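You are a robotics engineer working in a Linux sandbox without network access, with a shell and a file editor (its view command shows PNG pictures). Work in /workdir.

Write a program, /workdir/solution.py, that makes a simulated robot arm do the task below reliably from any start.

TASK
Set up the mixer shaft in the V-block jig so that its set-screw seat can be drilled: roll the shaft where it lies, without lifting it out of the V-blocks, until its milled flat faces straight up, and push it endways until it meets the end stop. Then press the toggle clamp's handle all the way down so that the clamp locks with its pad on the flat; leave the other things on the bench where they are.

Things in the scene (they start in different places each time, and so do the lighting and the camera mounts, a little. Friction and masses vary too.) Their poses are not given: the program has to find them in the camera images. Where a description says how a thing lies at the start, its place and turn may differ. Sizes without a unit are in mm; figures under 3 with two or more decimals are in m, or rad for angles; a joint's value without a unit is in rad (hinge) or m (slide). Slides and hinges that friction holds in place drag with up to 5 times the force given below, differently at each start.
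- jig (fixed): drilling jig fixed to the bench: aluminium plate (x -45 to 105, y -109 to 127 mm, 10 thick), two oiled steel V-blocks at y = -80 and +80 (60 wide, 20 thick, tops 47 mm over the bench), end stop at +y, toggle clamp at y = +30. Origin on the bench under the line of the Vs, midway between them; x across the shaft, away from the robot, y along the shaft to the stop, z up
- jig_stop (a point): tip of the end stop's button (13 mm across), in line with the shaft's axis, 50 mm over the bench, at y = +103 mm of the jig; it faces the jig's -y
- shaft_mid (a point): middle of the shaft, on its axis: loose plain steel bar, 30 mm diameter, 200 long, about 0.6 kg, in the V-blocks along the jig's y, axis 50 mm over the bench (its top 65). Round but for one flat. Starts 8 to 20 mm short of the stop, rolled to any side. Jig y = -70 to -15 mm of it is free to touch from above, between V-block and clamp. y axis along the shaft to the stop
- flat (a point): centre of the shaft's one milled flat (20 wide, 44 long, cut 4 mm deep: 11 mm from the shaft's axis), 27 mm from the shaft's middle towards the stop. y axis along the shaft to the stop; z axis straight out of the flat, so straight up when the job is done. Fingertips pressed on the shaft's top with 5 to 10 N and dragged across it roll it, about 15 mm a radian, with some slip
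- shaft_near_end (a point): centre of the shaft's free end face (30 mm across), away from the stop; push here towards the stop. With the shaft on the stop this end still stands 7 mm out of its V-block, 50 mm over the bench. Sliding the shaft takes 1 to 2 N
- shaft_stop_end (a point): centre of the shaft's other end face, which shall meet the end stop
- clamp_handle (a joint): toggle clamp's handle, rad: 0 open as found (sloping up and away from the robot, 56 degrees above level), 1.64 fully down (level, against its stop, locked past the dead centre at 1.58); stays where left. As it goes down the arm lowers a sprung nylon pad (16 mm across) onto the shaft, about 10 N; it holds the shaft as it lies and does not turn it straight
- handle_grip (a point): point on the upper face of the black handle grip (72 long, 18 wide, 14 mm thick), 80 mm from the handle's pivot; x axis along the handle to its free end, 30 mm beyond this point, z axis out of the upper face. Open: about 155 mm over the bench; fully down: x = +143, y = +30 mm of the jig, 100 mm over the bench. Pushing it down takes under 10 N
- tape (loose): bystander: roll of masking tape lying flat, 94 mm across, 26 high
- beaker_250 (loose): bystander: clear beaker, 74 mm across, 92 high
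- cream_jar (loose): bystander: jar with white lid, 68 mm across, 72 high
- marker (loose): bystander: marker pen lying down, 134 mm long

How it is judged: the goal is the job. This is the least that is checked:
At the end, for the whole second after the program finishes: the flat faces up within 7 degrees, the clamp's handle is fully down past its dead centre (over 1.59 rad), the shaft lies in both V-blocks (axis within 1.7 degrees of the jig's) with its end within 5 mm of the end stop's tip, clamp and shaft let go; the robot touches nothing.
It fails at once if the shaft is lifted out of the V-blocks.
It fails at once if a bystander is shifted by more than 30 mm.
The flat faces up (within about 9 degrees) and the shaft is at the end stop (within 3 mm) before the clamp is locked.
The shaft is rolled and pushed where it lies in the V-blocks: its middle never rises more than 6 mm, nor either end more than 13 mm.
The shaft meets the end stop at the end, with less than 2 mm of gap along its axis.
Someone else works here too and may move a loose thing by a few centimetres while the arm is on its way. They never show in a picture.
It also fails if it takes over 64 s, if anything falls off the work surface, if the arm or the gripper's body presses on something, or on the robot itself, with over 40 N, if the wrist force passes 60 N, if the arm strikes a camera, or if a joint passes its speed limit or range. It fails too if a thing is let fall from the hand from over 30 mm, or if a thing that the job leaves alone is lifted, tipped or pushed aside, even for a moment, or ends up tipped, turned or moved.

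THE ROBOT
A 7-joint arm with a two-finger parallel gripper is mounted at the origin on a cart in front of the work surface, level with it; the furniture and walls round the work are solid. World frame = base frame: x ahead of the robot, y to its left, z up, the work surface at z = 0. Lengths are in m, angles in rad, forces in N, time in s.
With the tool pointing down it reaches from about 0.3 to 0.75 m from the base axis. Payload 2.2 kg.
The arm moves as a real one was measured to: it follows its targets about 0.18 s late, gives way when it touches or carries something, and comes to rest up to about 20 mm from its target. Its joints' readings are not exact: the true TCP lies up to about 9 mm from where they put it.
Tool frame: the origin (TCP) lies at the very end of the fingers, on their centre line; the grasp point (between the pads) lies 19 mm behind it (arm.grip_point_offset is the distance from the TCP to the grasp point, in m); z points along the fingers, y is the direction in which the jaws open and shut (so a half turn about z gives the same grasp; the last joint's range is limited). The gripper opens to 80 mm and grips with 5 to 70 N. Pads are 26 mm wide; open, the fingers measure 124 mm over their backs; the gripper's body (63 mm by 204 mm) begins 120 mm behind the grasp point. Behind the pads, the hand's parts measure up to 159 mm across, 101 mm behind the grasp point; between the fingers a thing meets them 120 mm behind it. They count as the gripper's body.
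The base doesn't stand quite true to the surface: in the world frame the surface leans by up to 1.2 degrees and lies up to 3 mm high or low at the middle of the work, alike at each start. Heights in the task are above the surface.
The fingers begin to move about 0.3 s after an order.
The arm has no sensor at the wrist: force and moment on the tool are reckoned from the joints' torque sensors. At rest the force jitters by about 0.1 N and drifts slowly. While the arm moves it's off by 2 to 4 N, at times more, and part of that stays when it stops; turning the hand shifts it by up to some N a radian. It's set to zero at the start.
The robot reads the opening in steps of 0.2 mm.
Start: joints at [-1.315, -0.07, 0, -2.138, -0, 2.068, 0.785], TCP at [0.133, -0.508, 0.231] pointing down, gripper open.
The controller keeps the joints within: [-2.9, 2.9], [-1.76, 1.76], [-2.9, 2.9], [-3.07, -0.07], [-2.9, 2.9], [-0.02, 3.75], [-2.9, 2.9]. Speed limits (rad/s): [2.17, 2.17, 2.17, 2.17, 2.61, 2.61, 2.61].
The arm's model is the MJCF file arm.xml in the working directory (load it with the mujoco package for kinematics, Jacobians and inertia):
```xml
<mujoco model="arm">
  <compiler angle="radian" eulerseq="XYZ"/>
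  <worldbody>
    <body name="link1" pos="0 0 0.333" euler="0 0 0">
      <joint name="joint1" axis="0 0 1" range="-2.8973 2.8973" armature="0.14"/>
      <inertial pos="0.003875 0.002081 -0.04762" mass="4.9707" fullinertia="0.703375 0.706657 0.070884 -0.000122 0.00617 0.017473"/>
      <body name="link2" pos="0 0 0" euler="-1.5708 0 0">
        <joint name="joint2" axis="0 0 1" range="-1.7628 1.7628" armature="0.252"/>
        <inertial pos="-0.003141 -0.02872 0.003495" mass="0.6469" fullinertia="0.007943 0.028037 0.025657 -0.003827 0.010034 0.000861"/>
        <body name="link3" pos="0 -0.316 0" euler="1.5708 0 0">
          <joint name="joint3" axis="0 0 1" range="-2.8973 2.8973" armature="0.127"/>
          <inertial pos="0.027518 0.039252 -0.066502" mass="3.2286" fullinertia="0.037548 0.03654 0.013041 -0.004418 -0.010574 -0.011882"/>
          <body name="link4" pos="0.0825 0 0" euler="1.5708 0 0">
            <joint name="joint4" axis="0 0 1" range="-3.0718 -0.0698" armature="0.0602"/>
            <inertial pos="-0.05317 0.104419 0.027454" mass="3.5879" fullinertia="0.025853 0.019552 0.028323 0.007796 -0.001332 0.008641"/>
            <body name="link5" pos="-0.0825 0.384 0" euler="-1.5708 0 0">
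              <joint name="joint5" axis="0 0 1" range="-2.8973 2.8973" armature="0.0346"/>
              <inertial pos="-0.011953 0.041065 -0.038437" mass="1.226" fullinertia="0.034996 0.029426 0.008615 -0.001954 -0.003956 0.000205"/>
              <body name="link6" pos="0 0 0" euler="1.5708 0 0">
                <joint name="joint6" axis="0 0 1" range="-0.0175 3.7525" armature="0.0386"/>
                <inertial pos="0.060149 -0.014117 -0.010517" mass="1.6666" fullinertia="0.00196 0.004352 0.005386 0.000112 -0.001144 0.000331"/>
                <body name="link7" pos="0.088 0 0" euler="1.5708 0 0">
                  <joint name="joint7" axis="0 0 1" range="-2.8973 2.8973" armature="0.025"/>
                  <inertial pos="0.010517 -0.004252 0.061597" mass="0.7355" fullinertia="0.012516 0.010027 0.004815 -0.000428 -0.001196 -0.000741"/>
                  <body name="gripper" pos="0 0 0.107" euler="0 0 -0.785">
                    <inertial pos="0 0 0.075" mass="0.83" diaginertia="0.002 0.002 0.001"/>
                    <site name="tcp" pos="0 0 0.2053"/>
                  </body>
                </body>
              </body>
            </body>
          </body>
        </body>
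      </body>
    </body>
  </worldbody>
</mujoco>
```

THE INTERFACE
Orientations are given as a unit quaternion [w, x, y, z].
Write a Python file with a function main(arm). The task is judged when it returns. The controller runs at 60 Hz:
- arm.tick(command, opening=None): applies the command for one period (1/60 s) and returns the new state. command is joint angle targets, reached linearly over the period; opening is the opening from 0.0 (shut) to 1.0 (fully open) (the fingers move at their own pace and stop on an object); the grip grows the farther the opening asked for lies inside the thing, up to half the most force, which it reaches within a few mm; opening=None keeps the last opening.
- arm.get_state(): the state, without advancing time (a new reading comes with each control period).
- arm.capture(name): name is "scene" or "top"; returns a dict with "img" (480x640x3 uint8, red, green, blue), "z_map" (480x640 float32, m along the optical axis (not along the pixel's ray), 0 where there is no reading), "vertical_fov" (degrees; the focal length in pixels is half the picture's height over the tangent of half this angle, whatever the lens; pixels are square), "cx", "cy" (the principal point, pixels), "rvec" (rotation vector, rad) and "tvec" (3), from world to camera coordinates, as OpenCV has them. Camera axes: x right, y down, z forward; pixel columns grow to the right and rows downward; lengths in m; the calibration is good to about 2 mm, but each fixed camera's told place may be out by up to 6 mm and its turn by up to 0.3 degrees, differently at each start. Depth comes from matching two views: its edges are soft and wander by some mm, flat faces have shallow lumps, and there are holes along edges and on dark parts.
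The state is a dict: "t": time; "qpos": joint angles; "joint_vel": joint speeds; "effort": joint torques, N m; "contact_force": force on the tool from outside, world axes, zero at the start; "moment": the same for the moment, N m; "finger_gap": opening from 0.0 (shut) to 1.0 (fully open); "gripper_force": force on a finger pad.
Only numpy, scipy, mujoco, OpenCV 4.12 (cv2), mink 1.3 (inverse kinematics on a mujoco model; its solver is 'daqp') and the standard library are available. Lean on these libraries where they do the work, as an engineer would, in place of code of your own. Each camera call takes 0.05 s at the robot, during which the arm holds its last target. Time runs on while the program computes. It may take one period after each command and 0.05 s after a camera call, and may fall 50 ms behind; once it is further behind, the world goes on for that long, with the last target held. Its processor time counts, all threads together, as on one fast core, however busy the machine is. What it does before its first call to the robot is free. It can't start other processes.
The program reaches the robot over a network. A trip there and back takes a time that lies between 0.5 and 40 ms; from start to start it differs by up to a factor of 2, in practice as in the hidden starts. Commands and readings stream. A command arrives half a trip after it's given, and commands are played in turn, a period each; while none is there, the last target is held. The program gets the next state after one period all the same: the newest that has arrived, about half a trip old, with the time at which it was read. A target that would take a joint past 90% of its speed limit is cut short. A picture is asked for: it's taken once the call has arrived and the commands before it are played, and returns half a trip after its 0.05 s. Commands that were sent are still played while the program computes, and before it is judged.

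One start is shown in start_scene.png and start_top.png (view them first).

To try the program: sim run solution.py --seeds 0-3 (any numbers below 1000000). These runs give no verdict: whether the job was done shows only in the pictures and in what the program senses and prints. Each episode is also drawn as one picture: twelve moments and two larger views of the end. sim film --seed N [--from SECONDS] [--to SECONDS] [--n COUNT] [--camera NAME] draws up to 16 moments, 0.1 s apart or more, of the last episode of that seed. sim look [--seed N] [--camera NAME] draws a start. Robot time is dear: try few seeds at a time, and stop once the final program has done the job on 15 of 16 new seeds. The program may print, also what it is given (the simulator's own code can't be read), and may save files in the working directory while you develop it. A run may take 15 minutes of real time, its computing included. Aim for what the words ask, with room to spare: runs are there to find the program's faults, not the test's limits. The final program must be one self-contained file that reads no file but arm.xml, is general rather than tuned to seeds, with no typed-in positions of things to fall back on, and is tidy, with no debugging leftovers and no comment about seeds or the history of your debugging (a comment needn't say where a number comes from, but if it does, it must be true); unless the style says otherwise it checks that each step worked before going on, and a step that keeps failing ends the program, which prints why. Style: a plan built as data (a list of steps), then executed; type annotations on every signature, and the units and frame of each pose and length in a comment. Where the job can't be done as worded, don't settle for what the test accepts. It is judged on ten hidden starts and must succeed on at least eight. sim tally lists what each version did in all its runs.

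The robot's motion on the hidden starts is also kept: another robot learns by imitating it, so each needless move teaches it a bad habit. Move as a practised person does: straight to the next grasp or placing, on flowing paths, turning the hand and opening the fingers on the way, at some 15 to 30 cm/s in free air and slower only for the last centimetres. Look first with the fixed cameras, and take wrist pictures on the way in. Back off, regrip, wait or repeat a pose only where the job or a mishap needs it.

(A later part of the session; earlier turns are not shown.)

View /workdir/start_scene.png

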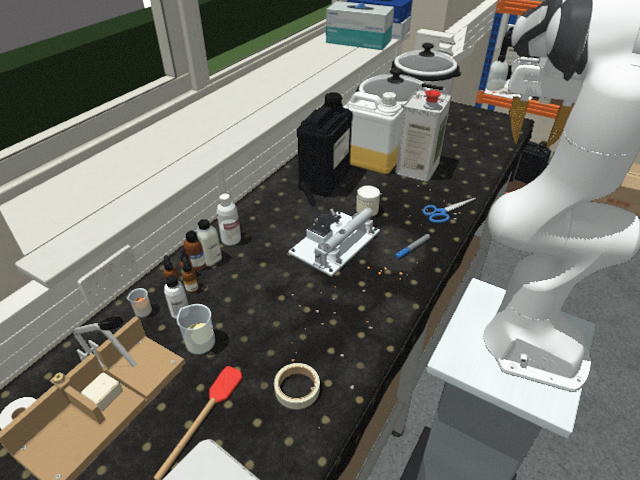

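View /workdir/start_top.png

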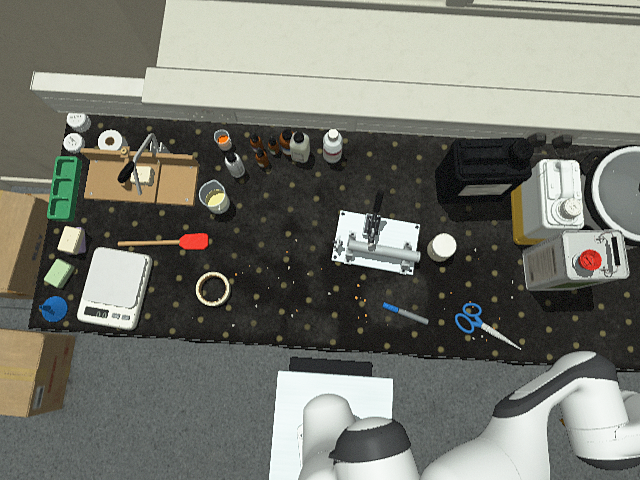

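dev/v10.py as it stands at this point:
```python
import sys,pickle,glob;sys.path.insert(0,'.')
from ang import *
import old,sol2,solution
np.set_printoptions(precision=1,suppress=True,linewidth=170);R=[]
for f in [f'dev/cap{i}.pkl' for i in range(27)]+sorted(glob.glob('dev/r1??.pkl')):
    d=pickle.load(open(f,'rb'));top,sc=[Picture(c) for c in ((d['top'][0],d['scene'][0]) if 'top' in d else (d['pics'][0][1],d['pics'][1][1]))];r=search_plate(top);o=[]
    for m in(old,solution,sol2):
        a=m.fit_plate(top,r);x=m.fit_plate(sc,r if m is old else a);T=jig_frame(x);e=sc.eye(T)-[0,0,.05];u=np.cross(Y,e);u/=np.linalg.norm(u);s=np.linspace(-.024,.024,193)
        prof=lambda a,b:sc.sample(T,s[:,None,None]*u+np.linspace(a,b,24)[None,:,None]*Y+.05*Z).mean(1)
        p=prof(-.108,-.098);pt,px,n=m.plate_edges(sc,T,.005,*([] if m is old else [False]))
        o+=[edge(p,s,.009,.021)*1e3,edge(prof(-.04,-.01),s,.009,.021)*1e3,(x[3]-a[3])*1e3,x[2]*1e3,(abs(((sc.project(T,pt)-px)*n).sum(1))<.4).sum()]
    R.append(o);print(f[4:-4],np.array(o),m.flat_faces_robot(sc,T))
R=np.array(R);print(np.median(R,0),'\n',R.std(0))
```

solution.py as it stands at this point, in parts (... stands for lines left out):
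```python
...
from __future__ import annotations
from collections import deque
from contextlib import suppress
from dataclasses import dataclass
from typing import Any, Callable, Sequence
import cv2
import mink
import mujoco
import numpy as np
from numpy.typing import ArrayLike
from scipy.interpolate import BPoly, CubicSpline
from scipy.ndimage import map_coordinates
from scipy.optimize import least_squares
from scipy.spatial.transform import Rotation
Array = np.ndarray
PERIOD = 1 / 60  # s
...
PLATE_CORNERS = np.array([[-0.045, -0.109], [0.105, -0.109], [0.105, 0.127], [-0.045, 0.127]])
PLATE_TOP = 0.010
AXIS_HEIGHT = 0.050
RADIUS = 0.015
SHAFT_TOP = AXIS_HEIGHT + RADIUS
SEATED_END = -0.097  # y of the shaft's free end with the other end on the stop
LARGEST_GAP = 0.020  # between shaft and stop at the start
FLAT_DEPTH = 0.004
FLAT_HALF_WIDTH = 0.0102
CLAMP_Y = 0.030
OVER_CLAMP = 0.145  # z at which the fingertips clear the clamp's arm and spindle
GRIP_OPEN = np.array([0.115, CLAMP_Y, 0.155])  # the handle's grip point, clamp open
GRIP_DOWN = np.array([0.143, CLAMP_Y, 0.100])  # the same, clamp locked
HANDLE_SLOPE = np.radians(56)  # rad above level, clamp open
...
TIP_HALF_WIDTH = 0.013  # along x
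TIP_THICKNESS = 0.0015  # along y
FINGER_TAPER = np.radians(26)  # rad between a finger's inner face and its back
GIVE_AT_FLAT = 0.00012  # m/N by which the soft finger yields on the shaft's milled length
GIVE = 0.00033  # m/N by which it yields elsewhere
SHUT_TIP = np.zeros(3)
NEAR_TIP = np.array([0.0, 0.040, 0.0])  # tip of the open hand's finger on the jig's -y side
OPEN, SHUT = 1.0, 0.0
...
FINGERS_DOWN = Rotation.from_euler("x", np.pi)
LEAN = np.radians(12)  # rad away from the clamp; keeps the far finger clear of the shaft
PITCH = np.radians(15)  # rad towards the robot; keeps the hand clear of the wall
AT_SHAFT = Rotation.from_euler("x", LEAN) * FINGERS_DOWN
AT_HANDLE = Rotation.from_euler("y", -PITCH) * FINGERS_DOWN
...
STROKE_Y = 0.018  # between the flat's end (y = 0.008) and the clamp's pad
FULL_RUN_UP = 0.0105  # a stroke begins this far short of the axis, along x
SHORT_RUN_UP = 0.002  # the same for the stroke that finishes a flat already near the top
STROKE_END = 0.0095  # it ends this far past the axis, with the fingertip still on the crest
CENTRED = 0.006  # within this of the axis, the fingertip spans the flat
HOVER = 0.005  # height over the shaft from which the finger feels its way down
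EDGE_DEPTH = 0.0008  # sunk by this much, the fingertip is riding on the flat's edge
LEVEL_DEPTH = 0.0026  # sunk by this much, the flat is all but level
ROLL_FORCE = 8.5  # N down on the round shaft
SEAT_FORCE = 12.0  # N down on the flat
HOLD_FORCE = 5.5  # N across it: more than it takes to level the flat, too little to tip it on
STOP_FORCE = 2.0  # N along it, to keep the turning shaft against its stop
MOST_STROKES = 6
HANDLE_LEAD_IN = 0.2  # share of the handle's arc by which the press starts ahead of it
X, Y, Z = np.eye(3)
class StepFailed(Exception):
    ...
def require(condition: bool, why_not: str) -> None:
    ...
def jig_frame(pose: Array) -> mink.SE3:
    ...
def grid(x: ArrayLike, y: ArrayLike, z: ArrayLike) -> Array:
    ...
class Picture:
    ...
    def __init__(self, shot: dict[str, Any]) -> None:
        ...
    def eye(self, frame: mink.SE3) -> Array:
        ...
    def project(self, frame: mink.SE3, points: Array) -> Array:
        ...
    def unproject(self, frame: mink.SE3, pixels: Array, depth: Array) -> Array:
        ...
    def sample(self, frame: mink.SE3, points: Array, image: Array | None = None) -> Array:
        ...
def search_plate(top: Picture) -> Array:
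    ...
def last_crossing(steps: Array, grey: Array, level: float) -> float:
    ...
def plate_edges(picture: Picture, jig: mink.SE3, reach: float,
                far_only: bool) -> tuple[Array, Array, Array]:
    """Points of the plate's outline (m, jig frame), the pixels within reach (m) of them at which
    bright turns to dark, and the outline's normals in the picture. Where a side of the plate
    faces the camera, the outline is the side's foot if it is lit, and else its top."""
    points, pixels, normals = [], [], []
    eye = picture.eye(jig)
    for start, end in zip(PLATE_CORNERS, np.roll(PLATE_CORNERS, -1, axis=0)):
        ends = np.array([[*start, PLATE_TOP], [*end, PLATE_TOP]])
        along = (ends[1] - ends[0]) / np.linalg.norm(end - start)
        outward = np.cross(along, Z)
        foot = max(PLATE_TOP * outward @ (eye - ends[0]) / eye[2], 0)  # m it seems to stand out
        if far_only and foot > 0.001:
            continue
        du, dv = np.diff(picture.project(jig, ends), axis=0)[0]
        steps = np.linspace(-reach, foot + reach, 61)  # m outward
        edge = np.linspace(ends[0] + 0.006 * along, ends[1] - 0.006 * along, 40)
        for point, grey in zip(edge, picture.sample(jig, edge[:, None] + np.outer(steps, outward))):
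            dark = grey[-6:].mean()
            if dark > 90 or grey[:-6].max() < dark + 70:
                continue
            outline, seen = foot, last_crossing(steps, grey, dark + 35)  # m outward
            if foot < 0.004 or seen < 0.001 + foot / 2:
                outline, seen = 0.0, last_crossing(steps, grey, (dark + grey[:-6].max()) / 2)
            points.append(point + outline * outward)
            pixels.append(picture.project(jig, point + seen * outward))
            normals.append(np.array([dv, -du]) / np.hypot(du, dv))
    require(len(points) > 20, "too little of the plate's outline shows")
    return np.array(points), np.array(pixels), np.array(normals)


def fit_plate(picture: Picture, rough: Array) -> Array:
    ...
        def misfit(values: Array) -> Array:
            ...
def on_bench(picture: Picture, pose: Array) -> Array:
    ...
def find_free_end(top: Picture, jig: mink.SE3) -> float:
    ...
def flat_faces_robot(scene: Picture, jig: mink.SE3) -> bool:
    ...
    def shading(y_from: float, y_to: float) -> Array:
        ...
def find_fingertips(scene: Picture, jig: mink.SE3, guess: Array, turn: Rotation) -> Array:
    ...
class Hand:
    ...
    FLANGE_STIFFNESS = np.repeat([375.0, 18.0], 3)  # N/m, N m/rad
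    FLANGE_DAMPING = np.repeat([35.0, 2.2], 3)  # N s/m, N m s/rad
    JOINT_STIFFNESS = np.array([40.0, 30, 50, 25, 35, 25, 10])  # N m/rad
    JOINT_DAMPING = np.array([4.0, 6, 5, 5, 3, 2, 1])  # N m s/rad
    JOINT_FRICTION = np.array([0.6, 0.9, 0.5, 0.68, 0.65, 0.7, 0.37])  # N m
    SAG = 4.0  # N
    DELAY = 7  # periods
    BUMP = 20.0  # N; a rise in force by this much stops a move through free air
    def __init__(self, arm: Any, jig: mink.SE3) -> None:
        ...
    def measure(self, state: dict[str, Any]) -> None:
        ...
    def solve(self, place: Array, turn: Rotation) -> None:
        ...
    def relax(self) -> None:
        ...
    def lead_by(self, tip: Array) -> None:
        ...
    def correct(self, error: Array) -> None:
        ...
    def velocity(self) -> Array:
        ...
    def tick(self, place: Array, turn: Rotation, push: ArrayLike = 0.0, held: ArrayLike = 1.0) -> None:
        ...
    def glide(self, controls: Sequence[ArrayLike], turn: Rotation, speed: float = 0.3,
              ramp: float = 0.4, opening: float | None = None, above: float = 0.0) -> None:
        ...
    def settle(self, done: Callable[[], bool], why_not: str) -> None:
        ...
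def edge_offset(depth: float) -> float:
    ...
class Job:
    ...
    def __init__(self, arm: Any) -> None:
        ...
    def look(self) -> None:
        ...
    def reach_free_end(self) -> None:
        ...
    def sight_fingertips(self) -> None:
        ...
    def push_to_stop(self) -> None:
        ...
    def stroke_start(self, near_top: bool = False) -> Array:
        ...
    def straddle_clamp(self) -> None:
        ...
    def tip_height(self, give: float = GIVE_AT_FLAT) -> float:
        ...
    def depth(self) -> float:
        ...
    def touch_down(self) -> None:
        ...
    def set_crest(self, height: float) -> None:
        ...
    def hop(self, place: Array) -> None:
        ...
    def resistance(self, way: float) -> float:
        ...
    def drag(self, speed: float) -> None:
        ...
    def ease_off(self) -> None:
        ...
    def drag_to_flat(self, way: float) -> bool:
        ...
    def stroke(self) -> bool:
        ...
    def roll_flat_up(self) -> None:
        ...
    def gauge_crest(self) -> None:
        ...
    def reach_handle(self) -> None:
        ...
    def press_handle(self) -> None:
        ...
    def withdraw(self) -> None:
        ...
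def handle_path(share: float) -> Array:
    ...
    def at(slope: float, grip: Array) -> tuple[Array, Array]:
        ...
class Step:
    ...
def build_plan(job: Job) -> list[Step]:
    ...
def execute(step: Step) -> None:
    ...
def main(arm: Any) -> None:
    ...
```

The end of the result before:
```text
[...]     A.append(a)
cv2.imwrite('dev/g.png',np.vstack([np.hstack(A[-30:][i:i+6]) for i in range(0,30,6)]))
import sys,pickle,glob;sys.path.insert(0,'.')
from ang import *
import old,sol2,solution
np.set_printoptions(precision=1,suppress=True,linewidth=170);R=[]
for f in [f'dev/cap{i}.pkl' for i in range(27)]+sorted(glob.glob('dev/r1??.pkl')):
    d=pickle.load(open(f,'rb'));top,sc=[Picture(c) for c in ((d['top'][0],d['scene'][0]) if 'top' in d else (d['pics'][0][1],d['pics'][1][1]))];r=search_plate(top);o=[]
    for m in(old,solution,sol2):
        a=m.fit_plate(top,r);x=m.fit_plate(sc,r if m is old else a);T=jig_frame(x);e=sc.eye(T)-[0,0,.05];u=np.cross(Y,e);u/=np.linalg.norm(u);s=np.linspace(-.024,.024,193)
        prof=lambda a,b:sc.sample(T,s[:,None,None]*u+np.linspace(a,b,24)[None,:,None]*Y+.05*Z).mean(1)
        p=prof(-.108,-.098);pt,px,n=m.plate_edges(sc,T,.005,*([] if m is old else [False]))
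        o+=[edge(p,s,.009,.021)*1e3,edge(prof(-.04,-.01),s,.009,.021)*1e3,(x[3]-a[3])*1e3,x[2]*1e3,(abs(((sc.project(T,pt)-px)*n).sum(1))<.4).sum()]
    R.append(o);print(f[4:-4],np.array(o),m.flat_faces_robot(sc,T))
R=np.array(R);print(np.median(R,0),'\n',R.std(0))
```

```bash
cd /workdir; python - <<'E'
s=open('solution.py').read()
s=s.replace('''faces the camera, the outline is the side's foot if it is lit, and else its top."""''','''faces the camera, the outline is that side's foot."""''')
s=s.replace('''        if far_only and foot > 0.001:
            continue
''','''        side_shows = foot > 0.001
        if far_only and side_shows:
            continue
''')
s=s.replace('''            outline, seen = foot, last_crossing(steps, grey, dark + 35)  # m outward
            if foot < 0.004 or seen < 0.001 + foot / 2:
                outline, seen = 0.0, last_crossing(steps, grey, (dark + grey[:-6].max()) / 2)
            points.append(point + outline * outward)
''','''            level = dark + 35 if side_shows else (dark + grey[:-6].max()) / 2
            seen = last_crossing(steps, grey, level)  # m outward
            points.append(point + side_shows * foot * outward)
''')
open('solution.py','w').write(s)
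E
python dev/v10.py | tail -8; sed -n 286,470p solution.py
```

```text
cap25 [ 15.9  16.6 -11.2  -9.4 108.   15.9  16.6 -11.5  -9.5 106.   15.9  16.6 -11.5  -9.5 106. ] True
cap26 [ 14.8  17.6   5.7 -12.3 109.   14.7  17.6   6.2 -12.3 107.   14.7  17.6   6.2 -12.3 107. ] False
r100 [ 14.5  14.7  -5.6  -6.2 109.   14.3  14.6  -4.6  -6.5 107.   14.3  14.6  -4.6  -6.5 107. ] True
r101 [ 14.8  20.    0.6 -10.7 109.   14.8  20.    0.5 -10.5 111.   14.8  20.    0.5 -10.5 111. ] False
r102 [ 15.   16.8   0.5 -11.9 106.   15.1  16.9   0.2 -11.8 106.   15.1  16.9   0.2 -11.8 106. ] False
r103 [ 15.1  19.8   1.5  -4.9  59.   14.8  20.    0.3  -4.5 110.   14.8  20.    0.3  -4.5 110. ] True
[ 14.8  15.8  -0.5  -8.3 106.   14.8  15.8  -0.6  -8.1 106.   14.8  15.8  -0.6  -8.1 106. ] 
 [0.3 1.9 4.1 5.  9.8 0.3 1.9 4.1 5.  4.5 0.3 1.9 4.1 5.  4.5]
    orange = np.clip(((red - blue) / (red + green + blue + 30) - 0.05) / 0.18, 0, 1)
    span = np.arange(-(half + search) * zoom, (half + search) * zoom + 1) / zoom
    window = map_coordinates(orange, np.meshgrid(tip[1] + span, tip[0] + span, indexing="ij"), order=1)
    _, score, _, corner = cv2.minMaxLoc(cv2.matchTemplate(window, template, cv2.TM_CCOEFF_NORMED))
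    require(score > 0.75, "the fingertips do not show in the scene picture")
    depth = (scene.from_world @ jig).apply(guess)[2]
    return scene.unproject(jig, tip + np.array(corner) / zoom - search, depth)


# ------------------------------------------------------------------------------- moving


class Hand:
    """Leads a fingertip along a path in the jig frame.

    The arm acts as a spring to its joint targets, with friction in the joints. So each target
    is set off from the path by the stretch that yields the torque the motion needs.
    """

    # An approximate model of the arm.
    FLANGE_STIFFNESS = np.repeat([375.0, 18.0], 3)  # N/m, N m/rad
    FLANGE_DAMPING = np.repeat([35.0, 2.2], 3)  # N s/m, N m s/rad
    JOINT_STIFFNESS = np.array([40.0, 30, 50, 25, 35, 25, 10])  # N m/rad
    JOINT_DAMPING = np.array([4.0, 6, 5, 5, 3, 2, 1])  # N m s/rad
    JOINT_FRICTION = np.array([0.6, 0.9, 0.5, 0.68, 0.65, 0.7, 0.37])  # N m
    SAG = 4.0  # N
    DELAY = 7  # periods
    BUMP = 20.0  # N; a rise in force by this much stops a move through free air

    def __init__(self, arm: Any, jig: mink.SE3) -> None:
        self.arm = arm
        self.jig = jig  # jig to world, as the joints' readings have it
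        self.model = mujoco.MjModel.from_xml_path("arm.xml")
        self.state = arm.get_state()
        self.wanted = mink.Configuration(self.model, self.state["qpos"])
        self.actual = mink.Configuration(self.model, self.state["qpos"])
        self.reach_task = mink.FrameTask("tcp", "site", position_cost=1.0, orientation_cost=0.5)
        self.elbow_task = mink.PostureTask(self.model, cost=[0, 0, 0.005, 0, 0, 0, 0], gain=0.01)
        self.elbow_task.set_target(self.state["qpos"])
        self.limits = [mink.ConfigurationLimit(self.model, min_distance_from_limits=0.08)]
        self.tip = SHUT_TIP  # m, tool frame: the point that is led
        self.opening = OPEN
        self.force = np.zeros(3)  # N, jig frame: on the hand, smoothed
        self.trim = self.SAG * Z  # N, jig frame: integral of the path error
        self.friction = np.zeros(7)  # share of each joint's friction that is made up for
        self.command = self.state["qpos"]  # rad
        self.measure(self.state)
        self.aim_turn = self.turn
        self.places = deque([self.place], self.DELAY)  # m, jig frame: where the tip has just been
        self.relax()

    def measure(self, state: dict[str, Any]) -> None:
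        """Take in a state: the tip's place (m, jig frame) and the hand's turn (tool to jig frame)."""
        self.state = state
        self.actual.update(state["qpos"])
        tool = self.jig.inverse() @ self.actual.get_transform_frame_to_world("tcp", "site")
        self.place = tool.apply(self.tip)
        self.turn = Rotation.from_quat(tool.rotation().wxyz, scalar_first=True)

    def solve(self, place: Array, turn: Rotation) -> None:
        """Bring the wanted joints to a tip place (m, jig frame) and turn (tool to jig frame)."""
        tool = mink.SE3(np.r_[turn.as_quat(scalar_first=True), place - turn.apply(self.tip)])
        self.reach_task.set_target(self.jig @ tool)
        for _ in range(2):
            speeds = mink.solve_ik(self.wanted, [self.reach_task, self.elbow_task], PERIOD, "daqp",
                                   damping=1e-6, limits=self.limits)
            self.wanted.integrate_inplace(speeds, PERIOD)
        self.aim, self.aim_turn = place, turn

    def relax(self) -> None:
        """Start the next path where the tip is coming to rest, letting any push die away."""
        self.solve(self.place + self.velocity() * self.DELAY * PERIOD, self.aim_turn)
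        self.trail = deque([self.aim] * self.DELAY, self.DELAY)  # m, jig frame: the latest aims
        self.places = deque([self.place] * self.DELAY, self.DELAY)
        self.speeds, self.accelerations = np.zeros(7), np.zeros(7)
        self.carry: Array | None = None  # rad; fading jump of the joint targets

    def lead_by(self, tip: Array) -> None:
        """Lead another point of the hand (m, tool frame) from now on."""
        self.tip = tip
        self.measure(self.state)
        self.relax()

    def correct(self, error: Array) -> None:
        """Shift the jig frame: the tip is this much (m, jig frame) farther on than was thought."""
        self.jig = self.jig @ mink.SE3.from_translation(-error)
        self.place, self.aim = self.place + error, self.aim + error
        self.trail = deque([place + error for place in self.trail], self.DELAY)
        self.places = deque([place + error for place in self.places], self.DELAY)

    def velocity(self) -> Array:
        """Of the tip: m/s, jig frame."""
        return (self.places[-1] - self.places[0]) / ((self.DELAY - 1) * PERIOD)

    def tick(self, place: Array, turn: Rotation, push: ArrayLike = 0.0, held: ArrayLike = 1.0) -> None:
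        """One period towards a tip place (m) and turn, with a push (N), all in the jig frame.
        Errors are worked off along the axes where held is 1; along the others the hand yields."""
        before = self.wanted.q
        self.solve(place, turn)
        change = 0.6 * ((self.wanted.q - before) / PERIOD - self.speeds)
        self.speeds += change
        self.accelerations += 0.5 * (change / PERIOD - self.accelerations)

        data, to_jig = self.wanted.data, self.jig.rotation().inverse().as_matrix()
        at_flange, at_tip, inertial = np.zeros((6, 7)), np.zeros((3, 7)), np.zeros(7)
        gripper = self.model.body("gripper").id
        mujoco.mj_jacBody(self.model, data, at_flange[:3], at_flange[3:], gripper)
        mujoco.mj_jac(self.model, data, at_tip, None, self.jig.apply(place), gripper)
        mujoco.mj_makeM(self.model, data)
        mujoco.mj_mulM(self.model, data, inertial, self.accelerations)

        error = np.clip((self.trail[0] - self.place) * held, -0.01, 0.01)  # m, jig frame
        self.trim = np.clip(self.trim + 800 * PERIOD * np.clip(error, -0.004, 0.004), -8, 8)
        heading = self.speeds + np.linalg.pinv(at_flange)[:, :3] @ (2.0 * error @ to_jig)  # rad/s
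        self.friction += 0.35 * (np.tanh(heading / 0.008) - self.friction)
        torque = (np.clip(inertial, -5, 5) + self.JOINT_FRICTION * self.friction
                  + self.JOINT_DAMPING * self.speeds
                  + at_flange.T @ (self.FLANGE_DAMPING * (at_flange @ self.speeds))
                  + (to_jig @ at_tip).T @ (self.trim + 150 * error + push))
        stiffness = at_flange.T @ (self.FLANGE_STIFFNESS[:, None] * at_flange) + np.diag(self.JOINT_STIFFNESS)
        target = self.wanted.q + np.linalg.solve(stiffness, torque)
        self.carry = 0.75 * (self.command - target if self.carry is None else self.carry)
        self.command = target + self.carry

        self.measure(self.arm.tick(self.command, self.opening))
        self.trail.append(place)
        self.places.append(self.place)
        self.force += 0.3 * (to_jig @ self.state["contact_force"] - self.force)

    def glide(self, controls: Sequence[ArrayLike], turn: Rotation, speed: float = 0.3,
              ramp: float = 0.4, opening: float | None = None, above: float = 0.0) -> None:
        """Follow the Bezier curve with these control points (m, jig frame) at a speed (m/s)
        reached within ramp (s), turning to turn (tool to jig frame) on the way. The fingers
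        are sent to the opening once the path is higher than above (m, jig frame)."""
        points = BPoly(np.array([self.aim, *controls])[:, None], [0, 1])(np.linspace(0, 1, 80))
        distance = np.r_[0, np.cumsum(np.linalg.norm(np.diff(points, axis=0), axis=1))]
        path = CubicSpline(distance / distance[-1], points)
        cruise = np.ones(round(max(distance[-1] / speed, ramp) / PERIOD))
        pace = np.convolve(cruise, np.hanning(round(ramp / PERIOD) + 2)[1:-1])
        first_turn, limit = self.aim_turn, np.linalg.norm(self.force) + self.BUMP
        swing = (turn * first_turn.inv()).as_rotvec()
        for share in np.cumsum(pace) / pace.sum():
            self.tick(path(share), Rotation.from_rotvec(swing * share) * first_turn)
            if opening is not None and self.aim[2] > above:
                self.opening = opening
            require(np.linalg.norm(self.force) < limit, "the hand ran into something")

    def settle(self, done: Callable[[], bool], why_not: str) -> None:
        """Hold the path's end until done, for a second and a half at most."""
        for _ in range(round(1.5 / PERIOD)):
            if done():
                return
            self.tick(self.aim, self.aim_turn)
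        raise StepFailed(why_not)


# ------------------------------------------------------------------------------- the job


def edge_offset(depth: float) -> float:
    """How far from the axis (m, along jig x) the flat's upper edge is when it lies depth (m)
    below the shaft's crest."""
    return float(np.sqrt(RADIUS**2 - (RADIUS - np.clip(depth, 0, FLAT_DEPTH)) ** 2))


class Job:
    """The steps of the job, and what each leaves known to the next."""

    hand: Hand
    scene_jig: mink.SE3  # jig to world, as the scene camera has it
    free_end: float  # m, jig y of the shaft's free end at the start
    sight: Array  # unit vector, jig frame: the scene camera's line of sight to the fingertips
    direction: float  # +1 or -1: the way along jig x in which to stroke

    def __init__(self, arm: Any) -> None:
        self.arm = arm
        self.crest = SHAFT_TOP  # m, jig z of the round shaft's top, as the fingertip finds it
        self.crest_heights: list[float] = []  # m, jig z: the readings that the crest comes from
        self.idle = np.zeros(3)  # N, jig frame: the force reading just before a stroke
        self.press = 0.0  # N along jig -z: added push that keeps up the stroke's force
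        self.pull = 0.0  # N along jig x: added push that drags the fingertip
        self.speed = 0.0  # m/s along jig x, of the stroke

    def look(self) -> None:
        """Find the jig and the shaft's free end, and choose the way to roll."""
```

```bash
cd /workdir; cat > dev/e3.py <<'E'

def _exp(job):
    h=job.hand
    def away():
        _TAG[0]='away';h.relax();h.glide([h.aim+[0,-.01,.07],h.aim+[0,-.01,.14],np.array([-.15,-.3,.25])],AT_SHAFT,speed=.45);[h.tick(h.aim,h.aim_turn) for _ in range(8)]
        for c in('top','scene'):job.arm.capture(c)
    def rock(N):
        job.touch_down();idle=job.idle[2];push=0;_TAG[0]='rock'
        for i in range(200):
            push-=3*PERIOD*(N-(h.force[2]-idle));h.tick(h.aim,AT_SHAFT,[0 if i<50 else N*.3*np.sin((i-50)/150*4*np.pi)*(200-i)/150*2,0,push],held=0)
    away();s=np.array([0,STROKE_Y,job.crest+HOVER]);h.glide([s+[0,-.01,.2],s+[0,-.01,.14],s+[0,-.01,.06],s],AT_SHAFT,speed=.3);[h.tick(h.aim,h.aim_turn) for _ in range(15)]
    rock(16);away()
    raise SystemExit
_bp=build_plan
def build_plan(job): return _bp(job)[:6]+[Step('exp',lambda:_exp(job))]
E
mkdir -p dev/keep; cp dev/r101.pkl dev/r102.pkl dev/keep/; bash dev/go3.sh 101,102 | grep -vE "correct|look|reach_|straddle|printed|withdraw"; python dev/ang.py 101 102
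```

```text
seed 101: stopped at 21.23 s: the program stopped with an error, or used up its computing time (21.23 s, 0.26 s of it while the program computed)
  peaks (forces smoothed over 0.04 s; joint_speed as a share of its limit): {'wrist_N': 21.04, 'joint_speed': 0.46}
    push_to_stop t=4.5 at [ -1.4 -99.2  53.7] F=[-3.5 -8.4  1.2] dir -1.0 depth 11.2 crest 65.0
    touch_down t=7.2 at [11.  17.9 65.7] F=[-4.4 -1.9  5.6] dir -1.0 depth -1.5 crest 65.0
    drag_to_flat t=8.3 at [-9.8 19.1 63.7] F=[ 2.1 -3.   7.3] dir -1.0 depth 0.3 crest 65.0
    touch_down t=9.6 at [10.8 17.6 64. ] F=[-5.4 -1.7  5.3] dir -1.0 depth 0.4 crest 65.0
    drag_to_flat t=10.8 at [-6.9 18.2 60. ] F=[ 2.6 -2.8  9.3] dir -1.0 depth 3.8 crest 64.9
    drag_to_flat t=11.6 at [-5.9 18.3 59.8] F=[-6.8 -4.9 14.1] dir -1.0 depth 3.5 crest 64.9
    touch_down t=16.2 at [-1.  18.4 61.1] F=[-4.7 -2.5  6.9] dir -1.0 depth 3.1 crest 64.9
    key 72183
seed 102: stopped at 22.27 s: the program stopped with an error, or used up its computing time (22.27 s, 0.28 s of it while the program computed)
  peaks (forces smoothed over 0.04 s; joint_speed as a share of its limit): {'wrist_N': 21.31, 'joint_speed': 0.58}
    push_to_stop t=4.5 at [ -1.  -99.2  53.4] F=[-1.1 -7.   4.7] dir -1.0 depth 11.0 crest 65.0
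    touch_down t=7.1 at [11.2 18.8 64.7] F=[-1.2 -0.4  5.3] dir -1.0 depth -0.5 crest 65.0
    drag_to_flat t=8.2 at [-9.8 20.1 64. ] F=[4.7 0.2 6.9] dir -1.0 depth 0.3 crest 65.3
    touch_down t=9.3 at [10.8 16.8 64.4] F=[-0.4 -1.7  5.8] dir -1.0 depth 0.3 crest 65.3
    drag_to_flat t=10.4 at [-9.9 18.3 63.5] F=[ 4.7 -1.9  9.7] dir -1.0 depth 0.6 crest 65.1
    touch_down t=11.5 at [ 2.4 17.4 62.8] F=[-1.  -1.3  5.7] dir -1.0 depth 1.7 crest 65.1
    drag_to_flat t=12.6 at [-5.3 17.8 60.3] F=[ 5.9 -1.9 11.7] dir -1.0 depth 3.5 crest 65.1
    touch_down t=17.2 at [-1.4 18.4 61.3] F=[-3.  -0.8  7.6] dir -1.0 depth 3.0 crest 65.1
    key 91479
2 run
101 0 3 [ 15.44 -18.82 -10.31] [-12.4, -14.8, -4.1]
101 0 5 [ 15.47 -18.74 -10.33] [-12.5, -15.1, -4.5]
101 1 3 [ 19.71 -15.76  -5.92] [-8.5, -30.3, -17.0]
101 1 5 [ 19.71 -15.79  -6.13] [-9.3, -31.5, -17.8]
102 0 3 [ 15.48 -12.24 -10.82] [-12.6, -15.3, -22.4]
102 0 5 [ 15.61 -12.21 -10.35] [-10.1, -13.4, -19.9]
102 1 3 [ 16.51 -13.71  -4.53] [-7.5, -13.7, -13.2]
102 1 5 [ 16.17 -13.61   1.76] [16.8, 12.3, 11.9]
```

View /workdir/dev/p.png

```bash
cd /workdir; python - <<'E'
import sys,pickle;sys.path.insert(0,'.')
from solution import *
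np.set_printoptions(precision=2,suppress=True)
rows=[]
for sd in (101,102):
    d=pickle.load(open(f'dev/r{sd}.pkl','rb'));P=d['pics'];L=d['log']
    for tag in ('drag_to_flat','rock'):
        l=[x for x in L if x['tag']==tag][-1];print(sd,tag,np.degrees(l['Rerr']))
    R=[Picture(P[0][1]),Picture(P[1][1])];a=fit_plate(R[0],search_plate(R[0]));T=[jig_frame(a),jig_frame(fit_plate(R[1],a))];row=[]
    for c in (0,1):
        for k in (3,5):
            p=Picture(P[k+c][1]);u,v=R[c].project(T[c],np.array([0,.02,.06])).astype(int)
            row.append(cv2.resize(p.rgb[v-25:v+25,u-25:u+25,::-1].astype('u1'),None,fx=7,fy=7,interpolation=0))
    rows.append(np.hstack(row))
cv2.imwrite('dev/u.png',np.vstack(rows))
E
```

View /workdir/dev/u.png

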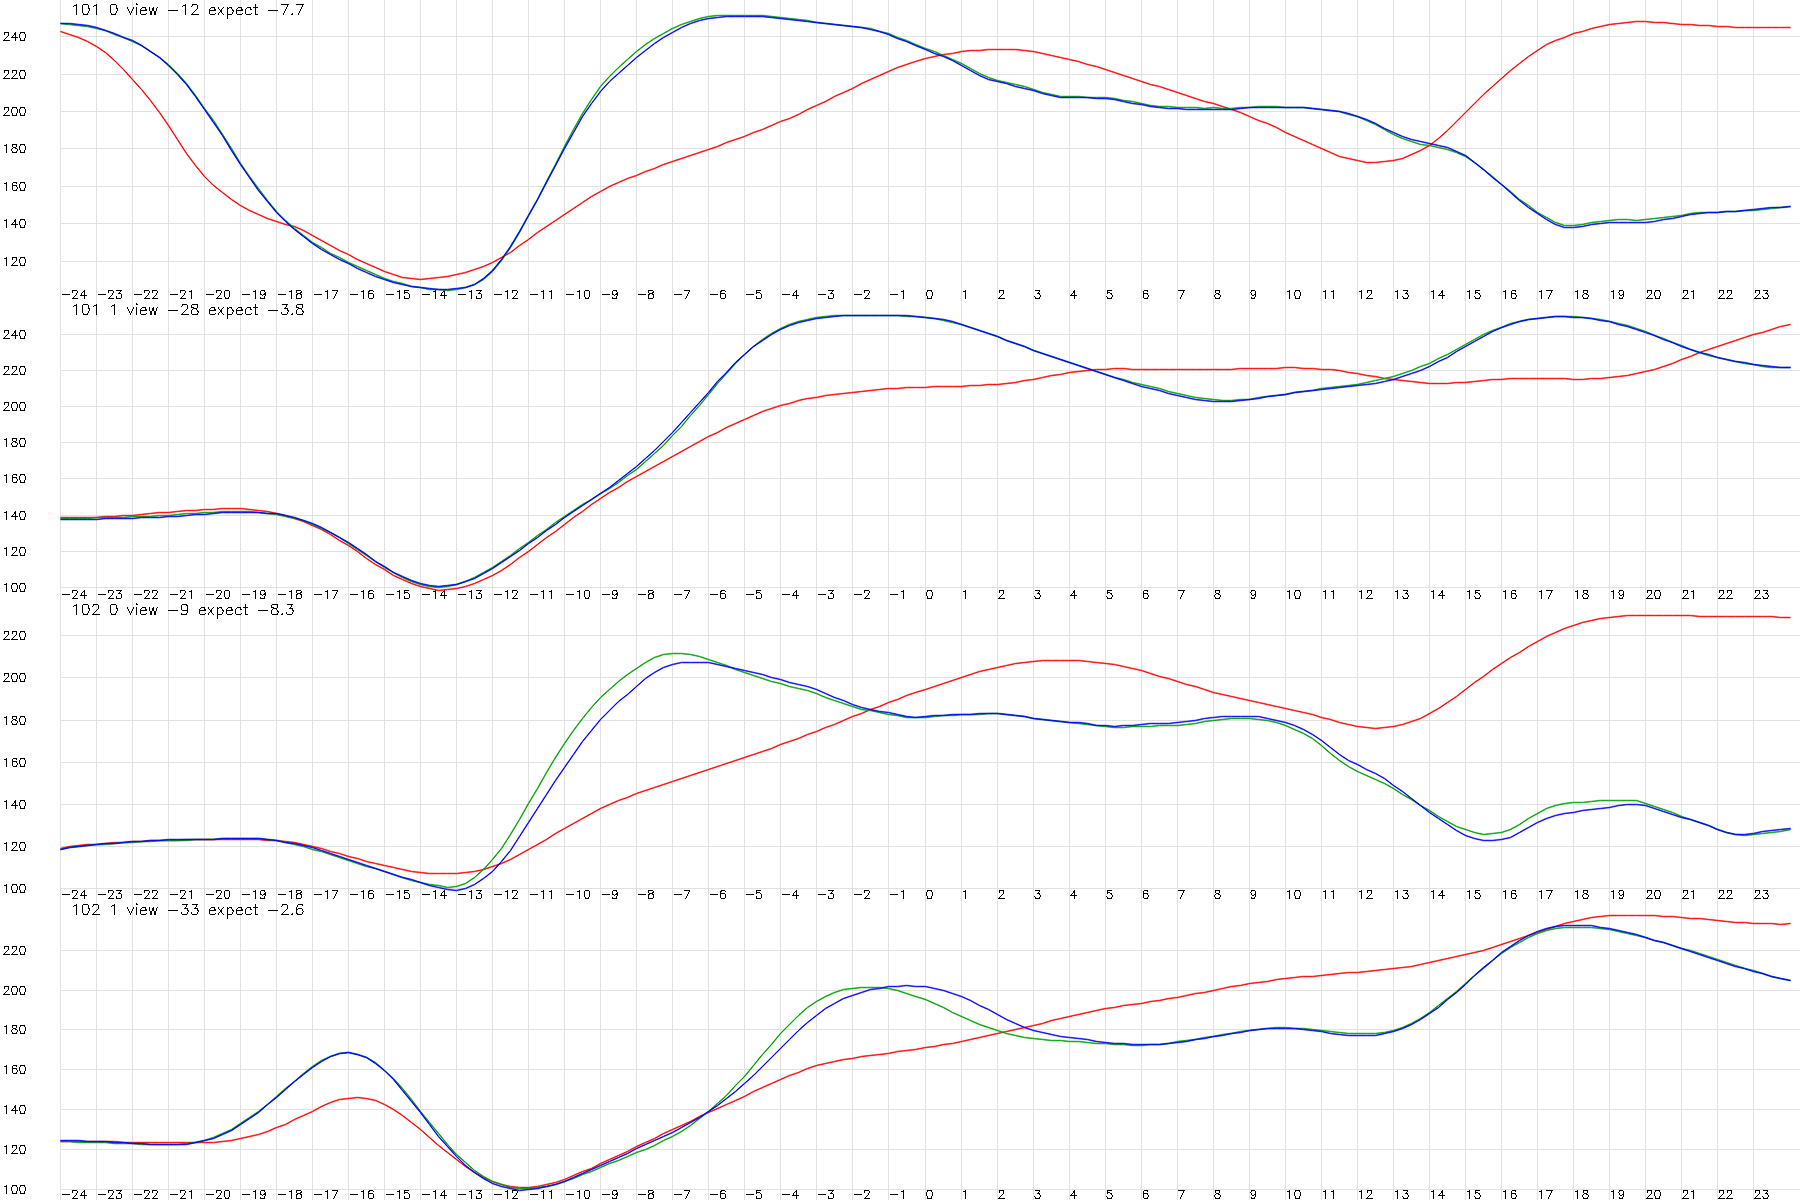

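```text
101 drag_to_flat [ 0.01 -0.25  0.06]
101 rock [-0.02  0.17 -0.06]
102 drag_to_flat [-0.28 -0.85  0.03]
102 rock [-0.07  0.24 -0.04]
```

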